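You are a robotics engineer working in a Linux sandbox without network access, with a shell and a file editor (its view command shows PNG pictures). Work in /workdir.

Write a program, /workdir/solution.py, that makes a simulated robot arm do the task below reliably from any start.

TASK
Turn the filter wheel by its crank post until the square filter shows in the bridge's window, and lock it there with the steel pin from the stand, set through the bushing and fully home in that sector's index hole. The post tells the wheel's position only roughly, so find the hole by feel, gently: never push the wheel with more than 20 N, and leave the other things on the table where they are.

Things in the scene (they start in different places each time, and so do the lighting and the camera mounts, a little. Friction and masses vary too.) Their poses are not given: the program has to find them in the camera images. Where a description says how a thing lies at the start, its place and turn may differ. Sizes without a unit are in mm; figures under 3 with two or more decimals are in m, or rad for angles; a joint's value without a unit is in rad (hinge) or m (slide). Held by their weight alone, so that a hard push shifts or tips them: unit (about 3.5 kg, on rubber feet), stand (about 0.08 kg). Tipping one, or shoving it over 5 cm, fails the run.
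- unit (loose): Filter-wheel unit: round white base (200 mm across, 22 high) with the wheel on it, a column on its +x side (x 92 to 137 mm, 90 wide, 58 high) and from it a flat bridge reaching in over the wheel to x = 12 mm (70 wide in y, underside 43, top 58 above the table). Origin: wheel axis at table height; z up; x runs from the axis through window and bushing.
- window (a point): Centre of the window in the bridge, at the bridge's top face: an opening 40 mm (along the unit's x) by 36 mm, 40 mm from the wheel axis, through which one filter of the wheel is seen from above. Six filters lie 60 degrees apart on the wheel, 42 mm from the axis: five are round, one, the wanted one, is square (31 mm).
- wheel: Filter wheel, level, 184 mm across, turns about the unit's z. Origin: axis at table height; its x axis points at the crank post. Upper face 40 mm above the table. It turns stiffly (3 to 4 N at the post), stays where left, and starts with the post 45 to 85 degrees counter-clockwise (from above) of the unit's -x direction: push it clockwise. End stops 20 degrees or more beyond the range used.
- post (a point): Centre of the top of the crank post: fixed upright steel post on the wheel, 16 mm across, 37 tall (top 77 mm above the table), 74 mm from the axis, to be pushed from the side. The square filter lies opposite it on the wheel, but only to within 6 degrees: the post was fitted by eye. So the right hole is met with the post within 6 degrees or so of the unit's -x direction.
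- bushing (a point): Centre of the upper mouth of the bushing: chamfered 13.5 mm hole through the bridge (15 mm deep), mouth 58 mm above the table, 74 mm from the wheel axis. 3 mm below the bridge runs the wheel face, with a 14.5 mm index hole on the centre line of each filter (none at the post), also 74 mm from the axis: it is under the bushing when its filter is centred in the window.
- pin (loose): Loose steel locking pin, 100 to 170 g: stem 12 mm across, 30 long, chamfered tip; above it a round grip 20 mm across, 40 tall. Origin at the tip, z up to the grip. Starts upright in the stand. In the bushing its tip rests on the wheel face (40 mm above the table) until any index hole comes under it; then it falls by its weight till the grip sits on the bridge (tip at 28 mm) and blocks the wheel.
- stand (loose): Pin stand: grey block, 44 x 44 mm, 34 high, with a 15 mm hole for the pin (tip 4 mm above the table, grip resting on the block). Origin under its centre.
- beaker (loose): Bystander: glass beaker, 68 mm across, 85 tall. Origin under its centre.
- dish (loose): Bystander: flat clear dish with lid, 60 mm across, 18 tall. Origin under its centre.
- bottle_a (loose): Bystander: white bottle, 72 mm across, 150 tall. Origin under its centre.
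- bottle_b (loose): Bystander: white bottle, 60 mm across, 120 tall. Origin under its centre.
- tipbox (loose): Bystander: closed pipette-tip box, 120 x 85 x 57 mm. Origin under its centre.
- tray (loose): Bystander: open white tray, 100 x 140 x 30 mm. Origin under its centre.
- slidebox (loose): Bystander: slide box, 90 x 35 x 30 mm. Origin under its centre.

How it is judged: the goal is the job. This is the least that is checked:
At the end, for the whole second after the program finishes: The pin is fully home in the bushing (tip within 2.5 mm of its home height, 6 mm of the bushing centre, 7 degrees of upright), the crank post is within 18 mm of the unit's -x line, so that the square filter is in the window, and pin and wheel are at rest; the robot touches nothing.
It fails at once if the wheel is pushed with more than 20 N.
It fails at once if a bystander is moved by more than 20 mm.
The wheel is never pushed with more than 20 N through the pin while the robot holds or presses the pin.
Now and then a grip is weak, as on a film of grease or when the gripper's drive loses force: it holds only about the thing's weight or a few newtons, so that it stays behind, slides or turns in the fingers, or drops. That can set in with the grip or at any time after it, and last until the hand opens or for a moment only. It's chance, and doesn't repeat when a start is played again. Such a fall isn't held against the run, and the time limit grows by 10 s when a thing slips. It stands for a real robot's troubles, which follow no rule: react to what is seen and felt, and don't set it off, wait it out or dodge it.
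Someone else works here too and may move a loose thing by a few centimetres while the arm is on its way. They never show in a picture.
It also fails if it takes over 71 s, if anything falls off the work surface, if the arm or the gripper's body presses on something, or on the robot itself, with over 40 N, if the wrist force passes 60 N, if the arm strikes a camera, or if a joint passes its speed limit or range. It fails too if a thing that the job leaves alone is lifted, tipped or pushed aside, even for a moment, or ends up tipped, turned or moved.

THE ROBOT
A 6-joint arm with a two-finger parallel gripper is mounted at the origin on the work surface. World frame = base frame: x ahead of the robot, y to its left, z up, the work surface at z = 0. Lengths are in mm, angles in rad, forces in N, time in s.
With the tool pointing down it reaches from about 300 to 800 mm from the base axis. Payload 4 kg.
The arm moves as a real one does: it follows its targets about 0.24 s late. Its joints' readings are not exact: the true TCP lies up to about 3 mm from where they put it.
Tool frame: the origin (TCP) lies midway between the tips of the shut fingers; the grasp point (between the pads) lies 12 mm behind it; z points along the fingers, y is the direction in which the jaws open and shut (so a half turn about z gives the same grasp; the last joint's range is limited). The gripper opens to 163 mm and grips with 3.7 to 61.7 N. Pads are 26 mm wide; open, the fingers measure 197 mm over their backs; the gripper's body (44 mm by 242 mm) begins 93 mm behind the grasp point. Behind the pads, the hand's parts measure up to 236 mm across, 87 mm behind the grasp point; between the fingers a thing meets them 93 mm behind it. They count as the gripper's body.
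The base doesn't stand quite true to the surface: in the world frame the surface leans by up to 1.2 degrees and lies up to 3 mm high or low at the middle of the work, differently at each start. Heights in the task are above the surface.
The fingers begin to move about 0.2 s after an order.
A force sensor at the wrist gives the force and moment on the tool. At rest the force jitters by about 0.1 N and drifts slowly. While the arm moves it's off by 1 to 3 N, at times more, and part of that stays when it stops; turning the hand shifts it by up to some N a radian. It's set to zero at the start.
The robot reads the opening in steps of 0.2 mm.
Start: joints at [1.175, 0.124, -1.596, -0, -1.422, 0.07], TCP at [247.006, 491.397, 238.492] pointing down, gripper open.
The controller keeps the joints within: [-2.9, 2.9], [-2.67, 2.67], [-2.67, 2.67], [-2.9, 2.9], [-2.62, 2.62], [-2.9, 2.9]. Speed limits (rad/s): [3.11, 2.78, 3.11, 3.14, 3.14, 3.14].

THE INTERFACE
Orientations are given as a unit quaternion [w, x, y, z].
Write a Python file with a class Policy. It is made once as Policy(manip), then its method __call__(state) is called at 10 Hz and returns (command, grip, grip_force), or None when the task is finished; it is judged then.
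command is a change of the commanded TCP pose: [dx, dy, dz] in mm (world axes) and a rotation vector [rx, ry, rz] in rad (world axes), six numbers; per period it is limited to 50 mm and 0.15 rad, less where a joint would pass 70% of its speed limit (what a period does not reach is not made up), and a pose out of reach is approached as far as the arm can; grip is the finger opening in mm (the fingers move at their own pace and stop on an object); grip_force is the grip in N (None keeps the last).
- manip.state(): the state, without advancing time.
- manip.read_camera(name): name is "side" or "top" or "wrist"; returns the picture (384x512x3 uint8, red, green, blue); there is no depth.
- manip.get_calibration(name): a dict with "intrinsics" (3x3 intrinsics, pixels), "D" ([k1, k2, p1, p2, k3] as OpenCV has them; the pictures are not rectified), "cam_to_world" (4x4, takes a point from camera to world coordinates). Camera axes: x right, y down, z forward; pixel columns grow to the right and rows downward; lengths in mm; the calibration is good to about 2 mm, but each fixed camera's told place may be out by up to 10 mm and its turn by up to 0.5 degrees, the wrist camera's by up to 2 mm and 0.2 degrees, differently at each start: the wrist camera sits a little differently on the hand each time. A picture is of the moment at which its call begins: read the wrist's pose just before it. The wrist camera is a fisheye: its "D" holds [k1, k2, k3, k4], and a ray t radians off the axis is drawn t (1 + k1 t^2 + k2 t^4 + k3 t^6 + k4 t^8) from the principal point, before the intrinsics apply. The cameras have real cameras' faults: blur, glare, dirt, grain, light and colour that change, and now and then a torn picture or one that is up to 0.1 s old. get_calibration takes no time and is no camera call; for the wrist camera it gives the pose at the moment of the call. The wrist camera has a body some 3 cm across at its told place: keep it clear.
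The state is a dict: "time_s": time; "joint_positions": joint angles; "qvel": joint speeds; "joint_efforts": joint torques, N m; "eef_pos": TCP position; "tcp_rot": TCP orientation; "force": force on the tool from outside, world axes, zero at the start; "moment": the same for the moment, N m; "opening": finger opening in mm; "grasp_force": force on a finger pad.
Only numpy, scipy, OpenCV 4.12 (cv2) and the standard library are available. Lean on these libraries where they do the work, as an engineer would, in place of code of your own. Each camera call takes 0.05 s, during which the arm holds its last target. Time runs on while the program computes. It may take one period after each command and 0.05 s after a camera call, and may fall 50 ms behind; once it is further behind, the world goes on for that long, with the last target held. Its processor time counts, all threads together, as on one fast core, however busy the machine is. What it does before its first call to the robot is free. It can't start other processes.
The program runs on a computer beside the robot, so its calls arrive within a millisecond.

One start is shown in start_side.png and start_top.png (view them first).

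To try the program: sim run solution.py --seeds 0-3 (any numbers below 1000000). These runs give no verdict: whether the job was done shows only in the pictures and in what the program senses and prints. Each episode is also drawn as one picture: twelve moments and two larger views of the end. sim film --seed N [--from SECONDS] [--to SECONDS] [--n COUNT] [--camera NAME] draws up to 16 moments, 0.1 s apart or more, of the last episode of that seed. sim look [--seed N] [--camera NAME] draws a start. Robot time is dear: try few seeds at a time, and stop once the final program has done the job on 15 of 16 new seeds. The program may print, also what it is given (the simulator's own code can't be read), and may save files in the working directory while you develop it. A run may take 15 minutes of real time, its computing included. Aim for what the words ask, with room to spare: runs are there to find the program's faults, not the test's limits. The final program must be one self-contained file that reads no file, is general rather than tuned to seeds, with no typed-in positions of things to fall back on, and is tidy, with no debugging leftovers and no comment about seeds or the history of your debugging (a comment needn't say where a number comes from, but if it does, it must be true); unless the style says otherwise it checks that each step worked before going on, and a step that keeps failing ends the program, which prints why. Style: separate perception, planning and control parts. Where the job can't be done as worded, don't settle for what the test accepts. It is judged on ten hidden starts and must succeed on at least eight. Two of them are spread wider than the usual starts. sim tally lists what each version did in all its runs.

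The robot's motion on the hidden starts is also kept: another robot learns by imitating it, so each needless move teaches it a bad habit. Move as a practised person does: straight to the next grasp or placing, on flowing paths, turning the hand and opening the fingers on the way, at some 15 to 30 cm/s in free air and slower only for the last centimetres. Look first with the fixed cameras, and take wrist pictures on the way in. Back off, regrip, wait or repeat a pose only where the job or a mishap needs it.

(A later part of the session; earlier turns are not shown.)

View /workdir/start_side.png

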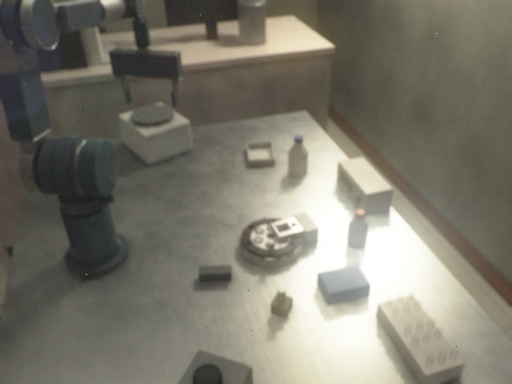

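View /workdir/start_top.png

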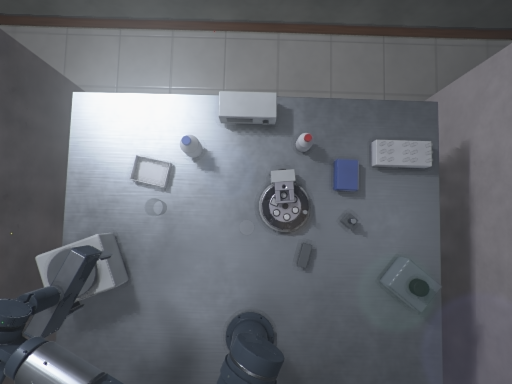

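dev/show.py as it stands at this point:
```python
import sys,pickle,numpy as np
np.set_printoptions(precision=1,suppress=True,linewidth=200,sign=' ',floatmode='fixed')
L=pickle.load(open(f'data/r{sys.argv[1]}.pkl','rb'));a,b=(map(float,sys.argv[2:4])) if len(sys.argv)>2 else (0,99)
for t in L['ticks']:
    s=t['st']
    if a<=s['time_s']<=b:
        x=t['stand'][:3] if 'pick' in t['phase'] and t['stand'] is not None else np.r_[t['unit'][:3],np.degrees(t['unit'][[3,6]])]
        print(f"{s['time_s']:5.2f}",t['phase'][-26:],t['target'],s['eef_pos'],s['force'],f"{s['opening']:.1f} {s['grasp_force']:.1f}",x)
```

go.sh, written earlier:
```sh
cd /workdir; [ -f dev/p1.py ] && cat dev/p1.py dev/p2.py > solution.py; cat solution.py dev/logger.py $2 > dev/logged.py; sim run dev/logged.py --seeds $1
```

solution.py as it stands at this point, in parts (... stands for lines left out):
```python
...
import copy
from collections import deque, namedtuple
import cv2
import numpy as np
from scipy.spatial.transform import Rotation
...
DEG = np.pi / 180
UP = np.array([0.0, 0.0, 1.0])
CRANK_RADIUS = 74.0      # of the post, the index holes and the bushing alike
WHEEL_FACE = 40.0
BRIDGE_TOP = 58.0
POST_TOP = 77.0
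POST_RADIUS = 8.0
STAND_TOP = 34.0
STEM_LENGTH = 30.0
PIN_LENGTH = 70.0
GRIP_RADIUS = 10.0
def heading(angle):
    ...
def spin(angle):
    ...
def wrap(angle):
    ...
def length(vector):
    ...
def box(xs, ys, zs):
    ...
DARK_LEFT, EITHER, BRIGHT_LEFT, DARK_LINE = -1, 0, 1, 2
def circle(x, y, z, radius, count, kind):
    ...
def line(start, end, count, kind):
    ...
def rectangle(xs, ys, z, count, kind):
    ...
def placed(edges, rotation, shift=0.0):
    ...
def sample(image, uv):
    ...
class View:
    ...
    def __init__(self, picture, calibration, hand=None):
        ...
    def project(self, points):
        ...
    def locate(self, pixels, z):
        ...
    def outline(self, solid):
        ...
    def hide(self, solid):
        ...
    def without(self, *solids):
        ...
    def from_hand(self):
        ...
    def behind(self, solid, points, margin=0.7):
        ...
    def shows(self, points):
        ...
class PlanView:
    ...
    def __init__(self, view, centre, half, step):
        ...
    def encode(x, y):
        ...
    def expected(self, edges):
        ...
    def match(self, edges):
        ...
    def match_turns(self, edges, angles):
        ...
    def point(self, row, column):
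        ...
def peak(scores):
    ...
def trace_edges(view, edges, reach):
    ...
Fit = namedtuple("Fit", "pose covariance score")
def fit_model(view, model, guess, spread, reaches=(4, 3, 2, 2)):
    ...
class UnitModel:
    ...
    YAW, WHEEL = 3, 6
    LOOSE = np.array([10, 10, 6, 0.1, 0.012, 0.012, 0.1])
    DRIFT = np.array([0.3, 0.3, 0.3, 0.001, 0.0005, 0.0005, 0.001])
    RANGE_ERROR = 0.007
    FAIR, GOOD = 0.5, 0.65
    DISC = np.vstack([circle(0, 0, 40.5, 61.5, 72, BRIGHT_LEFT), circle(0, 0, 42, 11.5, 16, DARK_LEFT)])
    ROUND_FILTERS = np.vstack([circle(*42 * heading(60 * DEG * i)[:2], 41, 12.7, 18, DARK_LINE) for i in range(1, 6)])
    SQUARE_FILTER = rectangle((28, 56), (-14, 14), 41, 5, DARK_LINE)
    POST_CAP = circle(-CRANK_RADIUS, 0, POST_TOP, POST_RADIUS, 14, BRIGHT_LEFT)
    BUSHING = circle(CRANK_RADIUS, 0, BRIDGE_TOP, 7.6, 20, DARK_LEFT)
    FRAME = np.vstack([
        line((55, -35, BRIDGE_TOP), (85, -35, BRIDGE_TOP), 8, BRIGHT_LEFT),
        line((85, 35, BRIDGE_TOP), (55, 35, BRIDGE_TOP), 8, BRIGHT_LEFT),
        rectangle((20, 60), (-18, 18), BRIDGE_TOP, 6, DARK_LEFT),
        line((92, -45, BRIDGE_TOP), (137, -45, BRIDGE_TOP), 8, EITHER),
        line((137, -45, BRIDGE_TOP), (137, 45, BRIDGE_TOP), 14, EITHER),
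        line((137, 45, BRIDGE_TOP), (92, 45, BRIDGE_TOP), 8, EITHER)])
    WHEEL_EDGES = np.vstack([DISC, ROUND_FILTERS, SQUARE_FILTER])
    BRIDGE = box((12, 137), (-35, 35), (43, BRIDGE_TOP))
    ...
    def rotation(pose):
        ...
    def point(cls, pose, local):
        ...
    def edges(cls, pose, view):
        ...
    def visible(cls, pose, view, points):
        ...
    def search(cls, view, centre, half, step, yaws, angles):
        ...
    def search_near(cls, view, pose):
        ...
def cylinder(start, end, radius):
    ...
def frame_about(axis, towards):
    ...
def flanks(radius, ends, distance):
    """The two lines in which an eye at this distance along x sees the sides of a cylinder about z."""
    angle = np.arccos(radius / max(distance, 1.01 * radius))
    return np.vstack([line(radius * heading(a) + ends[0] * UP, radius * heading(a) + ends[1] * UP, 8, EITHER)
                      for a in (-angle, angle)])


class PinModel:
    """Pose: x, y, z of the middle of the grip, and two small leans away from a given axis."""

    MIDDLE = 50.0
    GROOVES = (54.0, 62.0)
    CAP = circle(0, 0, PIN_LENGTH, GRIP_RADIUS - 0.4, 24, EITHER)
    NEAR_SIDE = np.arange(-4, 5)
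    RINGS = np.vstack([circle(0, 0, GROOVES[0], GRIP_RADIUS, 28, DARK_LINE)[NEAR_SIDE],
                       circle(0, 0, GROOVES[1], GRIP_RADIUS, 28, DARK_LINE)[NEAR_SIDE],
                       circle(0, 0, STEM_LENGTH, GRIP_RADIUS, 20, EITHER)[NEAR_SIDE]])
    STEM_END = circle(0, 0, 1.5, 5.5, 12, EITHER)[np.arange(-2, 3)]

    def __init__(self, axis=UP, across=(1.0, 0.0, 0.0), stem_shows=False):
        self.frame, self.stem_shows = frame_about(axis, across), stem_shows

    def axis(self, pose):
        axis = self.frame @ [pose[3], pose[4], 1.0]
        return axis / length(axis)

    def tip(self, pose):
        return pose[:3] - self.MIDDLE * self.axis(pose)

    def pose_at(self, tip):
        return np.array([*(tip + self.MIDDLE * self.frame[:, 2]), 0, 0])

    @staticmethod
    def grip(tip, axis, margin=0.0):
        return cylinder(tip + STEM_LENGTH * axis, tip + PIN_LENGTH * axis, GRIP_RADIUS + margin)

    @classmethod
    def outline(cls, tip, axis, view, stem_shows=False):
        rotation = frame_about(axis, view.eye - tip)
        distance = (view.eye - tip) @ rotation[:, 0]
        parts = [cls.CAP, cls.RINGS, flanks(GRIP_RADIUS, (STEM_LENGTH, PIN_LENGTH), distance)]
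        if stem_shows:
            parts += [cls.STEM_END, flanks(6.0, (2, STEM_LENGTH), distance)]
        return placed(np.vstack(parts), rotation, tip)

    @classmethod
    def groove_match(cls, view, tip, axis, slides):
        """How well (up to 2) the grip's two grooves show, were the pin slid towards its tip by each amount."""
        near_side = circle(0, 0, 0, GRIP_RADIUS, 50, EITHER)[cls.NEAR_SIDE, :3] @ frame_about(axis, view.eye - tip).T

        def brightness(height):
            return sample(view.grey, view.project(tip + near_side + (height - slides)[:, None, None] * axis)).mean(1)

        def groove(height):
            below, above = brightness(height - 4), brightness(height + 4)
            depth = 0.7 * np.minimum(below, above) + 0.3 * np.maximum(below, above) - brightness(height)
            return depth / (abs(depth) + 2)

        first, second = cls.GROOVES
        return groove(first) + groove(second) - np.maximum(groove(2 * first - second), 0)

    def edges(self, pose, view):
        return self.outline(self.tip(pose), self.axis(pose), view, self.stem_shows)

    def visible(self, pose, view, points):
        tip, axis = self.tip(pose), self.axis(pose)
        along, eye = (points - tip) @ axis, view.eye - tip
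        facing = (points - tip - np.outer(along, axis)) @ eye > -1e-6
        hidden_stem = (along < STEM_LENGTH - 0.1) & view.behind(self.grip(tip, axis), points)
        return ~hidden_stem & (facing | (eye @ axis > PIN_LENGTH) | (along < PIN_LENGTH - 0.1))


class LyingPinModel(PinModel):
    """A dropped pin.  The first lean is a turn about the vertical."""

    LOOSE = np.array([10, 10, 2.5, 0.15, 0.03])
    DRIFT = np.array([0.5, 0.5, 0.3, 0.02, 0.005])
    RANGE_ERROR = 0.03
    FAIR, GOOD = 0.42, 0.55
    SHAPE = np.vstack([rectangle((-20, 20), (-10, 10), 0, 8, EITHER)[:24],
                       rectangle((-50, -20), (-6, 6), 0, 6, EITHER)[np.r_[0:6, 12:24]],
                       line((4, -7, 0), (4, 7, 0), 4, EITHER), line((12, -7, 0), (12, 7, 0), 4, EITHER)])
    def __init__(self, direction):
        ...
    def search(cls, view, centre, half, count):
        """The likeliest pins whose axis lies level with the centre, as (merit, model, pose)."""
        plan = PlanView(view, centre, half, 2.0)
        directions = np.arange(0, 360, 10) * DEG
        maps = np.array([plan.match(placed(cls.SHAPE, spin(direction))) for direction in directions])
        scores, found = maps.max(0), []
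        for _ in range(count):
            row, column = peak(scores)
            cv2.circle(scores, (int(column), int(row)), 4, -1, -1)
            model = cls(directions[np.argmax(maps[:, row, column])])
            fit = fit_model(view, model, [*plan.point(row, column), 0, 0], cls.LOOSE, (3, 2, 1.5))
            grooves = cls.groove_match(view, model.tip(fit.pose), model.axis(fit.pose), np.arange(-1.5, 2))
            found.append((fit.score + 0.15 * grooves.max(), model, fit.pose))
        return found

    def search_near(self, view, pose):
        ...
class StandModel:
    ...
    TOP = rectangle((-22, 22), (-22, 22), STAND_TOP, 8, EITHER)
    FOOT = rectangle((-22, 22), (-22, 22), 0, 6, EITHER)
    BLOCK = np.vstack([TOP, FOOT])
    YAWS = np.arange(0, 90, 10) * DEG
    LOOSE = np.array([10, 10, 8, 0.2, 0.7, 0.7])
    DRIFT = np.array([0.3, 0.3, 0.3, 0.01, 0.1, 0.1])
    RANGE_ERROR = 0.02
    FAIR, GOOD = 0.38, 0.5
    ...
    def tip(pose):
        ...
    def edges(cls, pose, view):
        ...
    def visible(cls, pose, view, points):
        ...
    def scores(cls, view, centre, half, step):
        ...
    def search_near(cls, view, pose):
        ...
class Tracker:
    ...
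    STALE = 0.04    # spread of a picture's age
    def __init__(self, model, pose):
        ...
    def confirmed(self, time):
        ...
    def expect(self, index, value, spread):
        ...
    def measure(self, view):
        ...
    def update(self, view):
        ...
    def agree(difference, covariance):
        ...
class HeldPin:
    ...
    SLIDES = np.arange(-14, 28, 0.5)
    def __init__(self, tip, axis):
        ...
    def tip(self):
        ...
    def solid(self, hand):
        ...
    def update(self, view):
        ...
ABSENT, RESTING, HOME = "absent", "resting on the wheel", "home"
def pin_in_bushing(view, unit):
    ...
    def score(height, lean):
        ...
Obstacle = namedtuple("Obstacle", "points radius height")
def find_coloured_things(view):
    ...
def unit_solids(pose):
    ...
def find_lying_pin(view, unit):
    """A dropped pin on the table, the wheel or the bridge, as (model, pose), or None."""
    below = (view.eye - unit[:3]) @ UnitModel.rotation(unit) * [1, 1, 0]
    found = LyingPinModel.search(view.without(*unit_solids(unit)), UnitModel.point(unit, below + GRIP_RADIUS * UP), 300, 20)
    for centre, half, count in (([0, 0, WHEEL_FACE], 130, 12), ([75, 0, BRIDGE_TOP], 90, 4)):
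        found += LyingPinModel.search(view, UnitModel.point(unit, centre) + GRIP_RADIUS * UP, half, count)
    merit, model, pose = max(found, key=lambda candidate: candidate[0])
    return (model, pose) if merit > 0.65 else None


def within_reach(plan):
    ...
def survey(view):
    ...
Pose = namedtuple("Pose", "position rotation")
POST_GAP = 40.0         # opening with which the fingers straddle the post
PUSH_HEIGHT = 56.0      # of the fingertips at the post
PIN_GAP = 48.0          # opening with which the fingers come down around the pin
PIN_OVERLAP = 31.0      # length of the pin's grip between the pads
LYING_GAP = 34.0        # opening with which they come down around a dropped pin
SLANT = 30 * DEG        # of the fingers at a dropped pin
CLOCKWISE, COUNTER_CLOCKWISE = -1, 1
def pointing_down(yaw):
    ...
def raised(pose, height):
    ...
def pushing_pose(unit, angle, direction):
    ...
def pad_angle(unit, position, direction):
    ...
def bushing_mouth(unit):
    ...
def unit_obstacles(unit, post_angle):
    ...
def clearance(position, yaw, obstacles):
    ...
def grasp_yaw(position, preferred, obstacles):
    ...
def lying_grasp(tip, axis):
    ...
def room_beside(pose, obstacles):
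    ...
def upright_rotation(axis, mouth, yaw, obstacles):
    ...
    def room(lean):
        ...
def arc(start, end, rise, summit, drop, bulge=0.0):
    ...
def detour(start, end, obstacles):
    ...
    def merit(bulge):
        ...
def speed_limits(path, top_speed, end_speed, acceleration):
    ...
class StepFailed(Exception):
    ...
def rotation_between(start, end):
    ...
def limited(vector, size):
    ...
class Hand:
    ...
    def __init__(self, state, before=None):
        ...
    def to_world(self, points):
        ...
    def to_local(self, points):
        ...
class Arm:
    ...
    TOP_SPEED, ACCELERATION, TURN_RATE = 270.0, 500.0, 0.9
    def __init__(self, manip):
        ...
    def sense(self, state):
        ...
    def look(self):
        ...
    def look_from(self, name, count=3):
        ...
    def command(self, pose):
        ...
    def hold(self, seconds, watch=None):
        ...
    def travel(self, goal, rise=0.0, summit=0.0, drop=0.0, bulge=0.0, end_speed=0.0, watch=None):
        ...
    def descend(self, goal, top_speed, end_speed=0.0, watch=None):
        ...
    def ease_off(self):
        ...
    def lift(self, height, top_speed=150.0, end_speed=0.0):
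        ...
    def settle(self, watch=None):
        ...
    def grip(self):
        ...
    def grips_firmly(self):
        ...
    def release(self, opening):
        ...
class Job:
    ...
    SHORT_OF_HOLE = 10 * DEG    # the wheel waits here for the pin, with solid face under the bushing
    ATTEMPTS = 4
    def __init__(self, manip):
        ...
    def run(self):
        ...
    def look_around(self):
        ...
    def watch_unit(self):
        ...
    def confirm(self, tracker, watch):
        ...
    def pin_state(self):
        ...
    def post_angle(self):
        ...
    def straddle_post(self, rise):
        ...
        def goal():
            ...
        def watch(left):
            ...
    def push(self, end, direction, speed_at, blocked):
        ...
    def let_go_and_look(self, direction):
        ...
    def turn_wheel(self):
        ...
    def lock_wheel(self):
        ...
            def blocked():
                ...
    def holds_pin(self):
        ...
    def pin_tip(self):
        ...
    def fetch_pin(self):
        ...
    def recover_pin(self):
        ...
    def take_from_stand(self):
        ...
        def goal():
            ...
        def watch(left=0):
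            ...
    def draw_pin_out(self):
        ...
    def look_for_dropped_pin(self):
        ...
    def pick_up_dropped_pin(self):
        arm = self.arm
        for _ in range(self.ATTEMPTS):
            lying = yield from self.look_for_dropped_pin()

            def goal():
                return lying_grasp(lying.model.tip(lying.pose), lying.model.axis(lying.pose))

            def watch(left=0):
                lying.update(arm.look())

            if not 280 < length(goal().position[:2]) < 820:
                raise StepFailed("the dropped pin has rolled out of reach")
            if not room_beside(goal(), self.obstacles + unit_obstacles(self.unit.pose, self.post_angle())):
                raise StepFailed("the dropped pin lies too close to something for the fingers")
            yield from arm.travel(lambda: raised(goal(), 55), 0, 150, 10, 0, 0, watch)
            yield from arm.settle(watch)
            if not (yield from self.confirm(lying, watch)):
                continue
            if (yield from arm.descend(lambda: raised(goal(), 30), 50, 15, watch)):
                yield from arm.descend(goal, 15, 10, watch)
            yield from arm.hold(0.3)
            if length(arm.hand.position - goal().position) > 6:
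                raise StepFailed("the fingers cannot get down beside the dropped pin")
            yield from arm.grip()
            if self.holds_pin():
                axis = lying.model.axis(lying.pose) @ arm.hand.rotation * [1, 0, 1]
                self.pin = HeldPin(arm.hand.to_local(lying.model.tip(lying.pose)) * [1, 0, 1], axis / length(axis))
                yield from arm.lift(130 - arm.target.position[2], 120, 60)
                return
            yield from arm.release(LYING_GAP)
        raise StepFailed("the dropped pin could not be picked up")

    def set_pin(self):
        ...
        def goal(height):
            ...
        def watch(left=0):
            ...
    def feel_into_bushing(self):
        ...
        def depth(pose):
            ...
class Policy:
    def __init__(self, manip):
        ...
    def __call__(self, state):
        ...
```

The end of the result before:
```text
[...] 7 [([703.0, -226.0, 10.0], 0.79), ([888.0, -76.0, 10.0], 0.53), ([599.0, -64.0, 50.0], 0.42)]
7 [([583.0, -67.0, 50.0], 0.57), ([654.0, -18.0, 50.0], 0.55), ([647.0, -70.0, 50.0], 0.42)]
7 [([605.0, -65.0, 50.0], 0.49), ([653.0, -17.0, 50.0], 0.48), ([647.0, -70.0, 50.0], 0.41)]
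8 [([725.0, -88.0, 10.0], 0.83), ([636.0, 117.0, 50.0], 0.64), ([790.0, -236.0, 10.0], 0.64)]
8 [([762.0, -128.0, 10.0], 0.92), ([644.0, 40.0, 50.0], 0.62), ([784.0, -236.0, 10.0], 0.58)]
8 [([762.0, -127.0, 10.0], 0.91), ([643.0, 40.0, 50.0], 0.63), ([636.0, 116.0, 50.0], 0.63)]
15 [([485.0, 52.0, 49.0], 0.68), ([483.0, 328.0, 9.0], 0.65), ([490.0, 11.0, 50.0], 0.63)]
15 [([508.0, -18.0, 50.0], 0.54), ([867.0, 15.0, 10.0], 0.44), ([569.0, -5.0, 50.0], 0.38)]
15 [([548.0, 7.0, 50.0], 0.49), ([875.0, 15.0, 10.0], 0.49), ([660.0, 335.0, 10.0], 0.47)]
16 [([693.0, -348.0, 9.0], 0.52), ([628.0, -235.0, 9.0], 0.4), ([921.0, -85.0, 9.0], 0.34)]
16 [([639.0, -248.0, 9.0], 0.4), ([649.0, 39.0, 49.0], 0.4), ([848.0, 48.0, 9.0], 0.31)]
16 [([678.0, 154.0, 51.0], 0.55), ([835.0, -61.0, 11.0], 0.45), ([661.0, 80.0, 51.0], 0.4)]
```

```bash
cd /workdir; python3 - <<'E'
exec(open('dev/ed.py').read())
rep('''            fit = fit_model(view, model, [*plan.point(row, column), 0, 0], cls.LOOSE, (3, 2, 1.5))
            grooves = cls.groove_match(view, model.tip(fit.pose), model.axis(fit.pose), np.arange(-1.5, 2))
            found.append((fit.score + 0.15 * grooves.max(), model, fit.pose))
        return found
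''','''            found.append((model, *model.rate(view, [*plan.point(row, column), 0, 0])))
        return found

    def rate(self, view, guess):
        """The fitted pose, and a merit that also asks for the grooves."""
        fit = fit_model(view, self, guess, self.LOOSE, (3, 2, 1.5))
        grooves = self.groove_match(view, self.tip(fit.pose), self.axis(fit.pose), np.arange(-1.5, 2))
        return fit.pose, fit.score + 0.15 * grooves.max()
''')
rep("as (merit, model, pose)","as (model, pose, merit)")
rep('''    merit, model, pose = max(found, key=lambda candidate: candidate[0])
    return (model, pose) if merit > 0.65 else None''','''    model, pose, merit = max(found, key=lambda candidate: candidate[2])
    return (model, pose) if merit > LyingPinModel.CONVINCING else None''')
rep("    FAIR, GOOD = 0.42, 0.55\n","    FAIR, GOOD, CONVINCING = 0.42, 0.55, 0.75\n")
rep('''            if not (yield from self.confirm(lying, watch)):
                continue
''','''            if not (yield from self.confirm(lying, watch)) or lying.model.rate(arm.look(), lying.pose)[1] < 0.65:
                continue
''')
save()
E
cat > dev/fault.py <<'E'
_Q=Policy
class Policy(_Q):
    n=0;done=False
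    def __call__(s,st):
        r=super().__call__(st)
        if r is None:return r
        j=s.job;ph=s.L['ticks'][-1]['phase']
        if not s.done and j.pin is not None and j.holds_pin():
            tip=j.pin_tip();ds=length((tip-j.stand.pose[:3])[:2]);db=length((tip-bushing_mouth(j.unit.pose))[:2])
            if COND: s.done=True;s.n=2;print('FAULT',st['time_s'],tip.round(),ds,db)
        if s.n>0:
            s.n-=1;return r[0],26,r[2]
        return r
E
sed 's/COND/tip[2]>6/' dev/fault.py > dev/fA.py; sed 's/COND/db<2.5 and tip[2]<74/' dev/fault.py > dev/fB.py; sed 's/COND/ds>8/' dev/fault.py > dev/fC.py; sed 's/COND/db<110/' dev/fault.py > dev/fD.py
sh dev/go.sh 19 dev/fA.py;sh dev/go.sh 20 dev/fB.py; sh dev/go.sh 21-23 dev/fC.py
```

```text
seed 19: ran (24.62 s, 0.22 s of it while the program computed)
  peaks (forces smoothed over 0.04 s; joint_speed as a share of its limit): {'wrist_N': 7.53, 'joint_speed': 0.34}
  printed:
    FAULT 10.0667 [ 571. -316.   12.] 3.0925174554640975 298.3587065493439
    The pin has slipped from the fingers.
    depth 10.277062680944859 [-0.2973521  -0.57929873 40.08352812] -0.5 [-0.83542981 -0.29577625 -0.01875582]
    lock True home -1.7842157107302121 -2.129219769857135 [3.2 3.2 4.  5.4] 22
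    The square filter is in the window and the pin is home.
    log 23
seed 19 drawn, picture: /workdir/pics/film_26_19.png
1 run
seed 20: ran (20.94 s, 0.19 s of it while the program computed)
  peaks (forces smoothed over 0.04 s; joint_speed as a share of its limit): {'wrist_N': 7.86, 'joint_speed': 0.34}; upsets: ['unit was moved 26 mm at 2.5 s']
  printed:
    FAULT 12.5917 [ 539. -101.   73.] 276.150477805011 1.0246779324413637
    lock True home -2.124400714053018 -2.658004600423845 [3.4 3.4 3.8 5.4] 24
    The square filter is in the window and the pin is home.
    log 24
seed 20 drawn, picture: /workdir/pics/film_27_20.png
1 run
seed 21: stopped at 68.33 s: the program stopped with an error, or used up its computing time (68.33 s, 2.88 s of it while the program computed)
  peaks (forces smoothed over 0.04 s; joint_speed as a share of its limit): {'wrist_N': 6.66, 'joint_speed': 0.45}
  printed:
    Traceback (most recent call last):
      File "/workdir/dev/logged.py", line 1370, in __call__
        r=super().__call__(st)
      File "/workdir/dev/logged.py", line 1364, in __call__
        _pk.dump(s.L,f);f.close();print('log',k)
        ~~~~~~~~^^^^^^^
    OSError: [Errno 27] File too large
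    FAULT 11.1083 [552. 253.  75.] 15.375519703326603 367.05335898177486
    The pin has slipped from the fingers.
    depth 10.433986326475122 [-35.01516411   0.28864829  21.40628146] 1.0 [ 0.04356592 -0.62953992  0.20421506]
    lock True home -2.2157686458630397 -2.8545611830497446 [3.4 3.6 3.9 5.1] 27
    The square filter is in the window and the pin is home.
seed 22: stopped at 35.79 s: the program stopped with an error, or used up its computing time (35.79 s, 0.84 s of it while the program computed)
  peaks (forces smoothed over 0.04 s; joint_speed as a share of its limit): {'wrist_N': 6.66, 'joint_speed': 0.42}
  printed:
    Traceback (most recent call last):
      File "/workdir/dev/logged.py", line 1370, in __call__
        r=super().__call__(st)
      File "/workdir/dev/logged.py", line 1364, in __call__
        _pk.dump(s.L,f);f.close();print('log',k)
        ~~~~~~~~^^^^^^^
    OSError: [Errno 27] File too large
    FAULT 10.5583 [ 437. -265.   73.] 17.941913031416025 417.7199419329701
    The pin has slipped from the fingers.
    depth 10.95260220464285 [-34.74089539   0.46890024  20.15681018] 0.0 [0.3394519  0.34743101 0.18347433]
    lock True home -2.030398417082885 -2.111465866554632 [3.2 3.3 3.9 5. ] 26
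    The square filter is in the window and the pin is home.
seed 23: stopped at 40.50 s: the program stopped with an error, or used up its computing time (40.5 s, 0.9 s of it while the program computed)
  peaks (forces smoothed over 0.04 s; joint_speed as a share of its limit): {'wrist_N': 14.86, 'joint_speed': 0.49}; upsets: ['unit was moved 27 mm at 1.7 s']
  printed:
    Traceback (most recent call last):
      File "/workdir/dev/logged.py", line 1370, in __call__
        r=super().__call__(st)
      File "/workdir/dev/logged.py", line 1364, in __call__
        _pk.dump(s.L,f);f.close();print('log',k)
        ~~~~~~~~^^^^^^^
    OSError: [Errno 27] File too large
    FAULT 11.2667 [ 398. -329.   73.] 17.606524000067846 526.3242654917385
    The pin has slipped from the fingers.
    depth 10.476437687726971 [-34.84019722   0.73214469  20.50052492] 0.5 [-0.4646642  -2.08805774  0.990688  ]
    lock True home -2.0045692127794026 -3.866869202982325 [3.4 3.4 4.  5.1] 21
    The square filter is in the window and the pin is home.
seed 21 drawn, picture: /workdir/pics/film_30_21.png
seed 22 drawn, picture: /workdir/pics/film_30_22.png
seed 23 drawn, picture: /workdir/pics/film_30_23.png
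3 run
```

View /workdir/pics/film_30_21.png

```bash
cd /workdir; ls -la data | tail -12; sim film --seed 21 --from 11 --to 50 --n 16 --camera wrist; python3 dev/show.py 23 9 14.5
```

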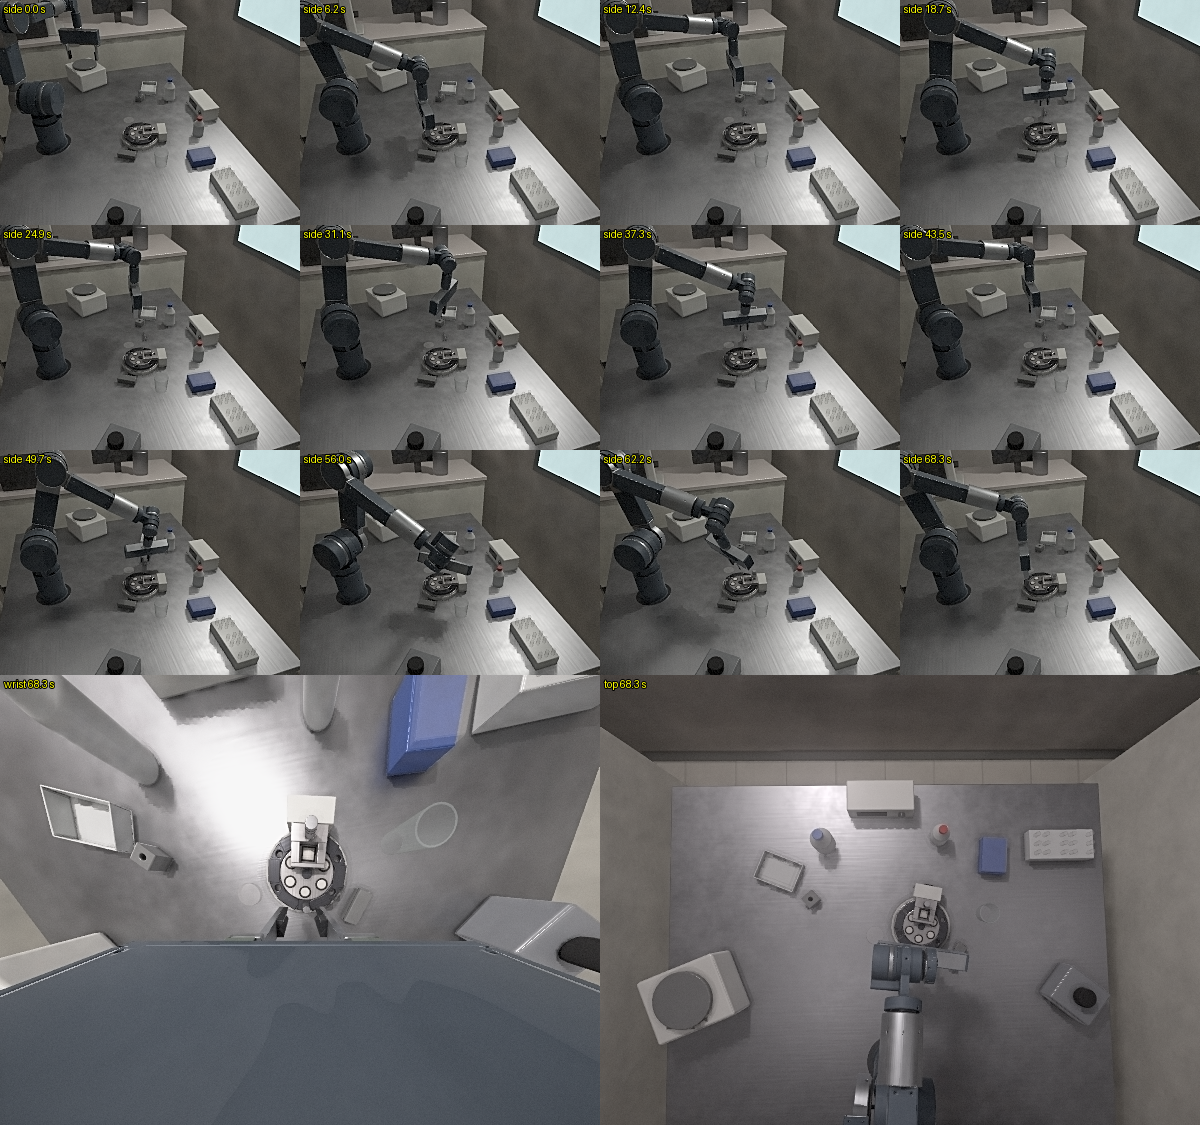

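```text
-rw-r--r-- 1 agent agent 47411111 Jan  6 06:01 r23.pkl
-rw-r--r-- 1 agent agent 33801557 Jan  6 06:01 r24.pkl
-rw-r--r-- 1 agent agent 67108864 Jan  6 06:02 r25.pkl
-rw-r--r-- 1 agent agent 67108864 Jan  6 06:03 r26.pkl
-rw-r--r-- 1 agent agent 67108864 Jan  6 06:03 r27.pkl
-rw-r--r-- 1 agent agent 52706269 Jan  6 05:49 r3.pkl
-rw-r--r-- 1 agent agent 53300850 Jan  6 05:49 r4.pkl
-rw-r--r-- 1 agent agent 34902322 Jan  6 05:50 r5.pkl
-rw-r--r-- 1 agent agent 36677776 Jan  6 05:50 r6.pkl
-rw-r--r-- 1 agent agent 34909769 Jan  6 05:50 r7.pkl
-rw-r--r-- 1 agent agent 39058047 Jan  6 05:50 r8.pkl
-rw-r--r-- 1 agent agent 33209075 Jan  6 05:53 r9.pkl
picture: /workdir/pics/part_0_21.png
 9.07 /take_from_stand/grip/hold [ 573.2 -317.8   38.5] [ 573.1 -317.3   42.4] [ 0.0 -0.6 -0.6] 48.0 0.0 [544.7  -3.3  -2.7 -13.2   8.6]
 9.17 /take_from_stand/grip/hold [ 573.2 -317.8   38.5] [ 573.3 -317.4   40.9] [ 0.1 -0.3 -0.1] 48.0 0.0 [544.7  -3.3  -2.7 -13.2   8.6]
 9.27 /take_from_stand/grip/hold [ 573.2 -317.8   38.5] [ 573.5 -317.5   40.4] [ 0.1 -0.6 -0.2] 48.0 0.0 [544.7  -3.3  -2.7 -13.2   8.6]
 9.37 /take_from_stand/grip/hold [ 573.2 -317.8   38.5] [ 573.5 -317.5   40.1] [ 0.3 -0.5 -0.1] 35.9 0.0 [544.7  -3.3  -2.7 -13.2   8.6]
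 9.47 ke_from_stand/draw_pin_out [ 573.2 -317.8   42.2] [ 573.5 -317.5   39.9] [ 0.4  0.1  1.7] 19.3 35.1 [544.7  -3.3  -2.7 -13.2   8.6]
 9.62 ke_from_stand/draw_pin_out [ 573.2 -317.8   49.7] [ 573.5 -317.5   39.9] [ 0.4 -0.2  2.6] 19.3 35.0 [544.7  -3.3  -2.7 -13.2   8.6]
 9.77 ke_from_stand/draw_pin_out [ 573.2 -317.8   61.0] [ 573.5 -317.5   39.9] [ 0.9 -0.5  2.5] 19.3 35.0 [544.7  -3.3  -2.7 -13.2   8.6]
 9.92 ke_from_stand/draw_pin_out [ 573.2 -317.8   76.0] [ 571.2 -316.4   42.4] [ 0.6 -0.7 -1.9] 19.3 35.0 [544.7  -3.3  -2.7 -13.2   8.6]
10.07 ke_from_stand/draw_pin_out [ 573.2 -317.8   94.0] [ 571.3 -316.5   52.4] [ 0.1 -0.4 -2.1] 19.3 35.0 [544.7  -3.3  -2.7 -13.2   8.6]
10.22 set_pin/travel [ 573.7 -314.2  107.1] [ 573.1 -317.3   67.2] [-0.4 -0.8 -1.0] 19.3 35.0 [544.7  -3.3  -2.7 -13.2   8.6]
10.32 set_pin/travel [ 575.3 -303.0  118.4] [ 573.1 -317.3   77.9] [-0.2 -1.2 -1.5] 19.3 35.0 [544.7  -3.3  -2.7 -13.2   8.6]
10.42 set_pin/hold [ 575.3 -303.0  118.4] [ 573.1 -317.3   90.9] [ 1.0 -1.3 -0.5] 24.9 0.0 [544.7  -3.3  -2.7 -13.2   8.6]
10.52 set_pin/hold [ 575.3 -303.0  118.4] [ 573.6 -314.5  103.9] [-0.3 -0.6 -0.1] 25.9 0.0 [544.7  -3.3  -2.7 -13.2   8.6]
10.62 pin/take_from_stand/travel [ 575.2 -303.7  129.6] [ 575.0 -309.2  113.4] [-0.6 -0.5  0.5] 13.7 0.0 [544.7  -3.3  -2.7 -13.2   8.6]
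10.77 pin/take_from_stand/travel [ 573.2 -310.8  140.0] [ 575.3 -304.5  117.9] [ 0.5 -0.2 -0.5] 34.5 0.0 [544.7  -3.3  -2.7 -13.2   8.6]
10.92 pin/take_from_stand/travel [ 570.8 -316.5  124.5] [ 574.5 -303.3  122.7] [-0.0 -0.7 -0.7] 43.8 0.0 [544.7  -3.3  -2.7 -13.2   8.6]
11.07 pin/take_from_stand/travel [ 570.3 -317.1  101.4] [ 575.8 -305.0  133.5] [ 0.0 -0.3  0.9] 47.8 0.0 [544.7  -3.3  -2.7 -13.2   8.6]
11.22 in/take_from_stand/descend [ 569.9 -317.0   89.4] [ 574.7 -311.2  134.7] [-0.3 -0.5  1.3] 48.0 0.0 [544.7  -3.3  -2.7 -13.2   8.6]
11.37 in/take_from_stand/descend [ 570.1 -317.0   77.4] [ 573.7 -315.8  119.2] [-0.2 -0.3 -0.4] 48.0 0.0 [544.7  -3.3  -2.7 -13.2   8.6]
11.52 in/take_from_stand/descend [ 570.2 -316.9   65.4] [ 569.9 -315.7   99.0] [-0.6 -0.2 -0.6] 48.0 0.0 [544.7  -3.3  -2.7 -13.2   8.6]
11.67 in/take_from_stand/descend [ 570.3 -317.0   53.4] [ 570.3 -316.2   86.8] [ 0.2 -0.3 -0.2] 48.0 0.0 [544.7  -3.3  -2.7 -13.2   8.6]
11.82 in/take_from_stand/descend [ 570.3 -317.0   44.5] [ 570.7 -316.5   75.2] [ 0.6 -0.8 -0.2] 48.0 0.0 [544.7  -3.3  -2.7 -13.2   8.6]
11.97 in/take_from_stand/descend [ 570.4 -317.1   39.7] [ 570.5 -316.5   62.8] [-0.2 -0.9 -0.1] 48.0 0.0 [544.7  -3.3  -2.7 -13.2   8.6]
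12.12 r_pin/take_from_stand/hold [ 570.4 -317.1   39.7] [ 570.4 -316.4   52.0] [ 0.2 -0.3 -0.2] 48.0 0.0 [544.7  -3.3  -2.7 -13.2   8.6]
12.27 /take_from_stand/grip/hold [ 570.4 -317.1   39.7] [ 570.4 -316.5   44.9] [ 0.3 -0.7 -0.8] 48.0 0.0 [544.7  -3.3  -2.7 -13.2   8.6]
12.37 /take_from_stand/grip/hold [ 570.4 -317.1   39.7] [ 570.4 -316.5   42.5] [ 0.2 -0.2 -0.6] 48.0 0.0 [544.7  -3.3  -2.7 -13.2   8.6]
12.47 /take_from_stand/grip/hold [ 570.4 -317.1   39.7] [ 570.6 -316.6   41.7] [ 0.2 -0.4 -0.1] 48.0 0.0 [544.7  -3.3  -2.7 -13.2   8.6]
12.57 /take_from_stand/grip/hold [ 570.4 -317.1   39.7] [ 570.8 -316.7   41.4] [ 0.4 -0.6 -0.1] 35.9 0.0 [544.7  -3.3  -2.7 -13.2   8.6]
12.67 ke_from_stand/draw_pin_out [ 570.4 -317.1   43.5] [ 570.8 -316.7   41.2] [ 0.6  0.4  1.8] 19.3 35.1 [544.7  -3.3  -2.7 -13.2   8.6]
12.82 ke_from_stand/draw_pin_out [ 570.4 -317.1   51.0] [ 570.8 -316.7   41.2] [ 0.3 -0.2  3.1] 19.3 35.0 [544.7  -3.3  -2.7 -13.2   8.6]
12.97 ke_from_stand/draw_pin_out [ 570.4 -317.1   62.2] [ 570.8 -316.7   41.2] [ 0.9 -0.4  2.8] 19.3 35.0 [544.7  -3.3  -2.7 -13.2   8.6]
13.12 ke_from_stand/draw_pin_out [ 570.4 -317.1   77.2] [ 568.5 -315.6   43.6] [ 0.5 -0.4 -2.5] 19.3 35.0 [544.7  -3.3  -2.7 -13.2   8.6]
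13.27 ke_from_stand/draw_pin_out [ 570.4 -317.1   95.2] [ 568.5 -315.6   53.5] [-0.6 -0.6 -1.9] 19.3 35.0 [544.7  -3.3  -2.7 -13.2   8.6]
13.42 set_pin/travel [ 570.9 -313.5  108.0] [ 570.3 -316.5   68.4] [-0.4 -0.4 -0.9] 19.3 35.0 [544.7  -3.3  -2.7 -13.2   8.6]
13.52 set_pin/travel [ 572.7 -302.3  119.0] [ 570.4 -316.5   79.2] [ 0.7 -0.4 -2.0] 19.3 35.0 [544.7  -3.3  -2.7 -13.2   8.6]
13.62 set_pin/travel [ 575.6 -283.6  127.7] [ 570.2 -316.4   91.8] [-0.2 -0.5 -2.2] 19.3 35.0 [544.7  -3.3  -2.7 -13.2   8.6]
13.72 set_pin/travel [ 579.4 -258.9  133.8] [ 570.8 -313.3  104.7] [-0.2 -1.0 -1.1] 19.3 35.0 [544.7  -3.3  -2.7 -13.2   8.6]
13.82 set_pin/travel [ 583.5 -232.4  137.3] [ 574.0 -303.0  117.0] [ 0.1 -2.0 -1.7] 19.3 35.0 [544.7  -3.3  -2.7 -13.2   8.6]
13.92 set_pin/travel [ 587.6 -205.8  139.2] [ 578.4 -285.8  127.2] [ 1.0 -0.9 -2.3] 19.3 35.0 [544.7  -3.3  -2.7 -13.2   8.6]
14.02 set_pin/travel [ 593.8 -165.8  140.0] [ 581.3 -263.0  133.2] [-0.2 -1.0 -1.8] 19.3 35.0 [545.2  -3.3  -2.3 -13.2   8.6]
14.17 set_pin/travel [ 600.3 -125.8  139.5] [ 586.5 -227.7  139.2] [ 0.5 -0.9 -2.0] 19.3 35.0 [545.2  -3.4  -1.9 -13.2   8.6]
14.32 set_pin/travel [606.5 -85.8 137.9] [ 592.1 -191.7  141.8] [ 0.3 -0.8 -1.1] 19.3 35.0 [545.2  -3.4  -1.5 -13.1   8.6]
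14.47 set_pin/travel [611.7 -52.5 134.9] [ 597.5 -152.8  142.4] [ 0.5 -0.2 -1.6] 19.3 35.0 [545.2  -3.4  -1.2 -13.0   8.6]
```

View /workdir/pics/part_0_21.png

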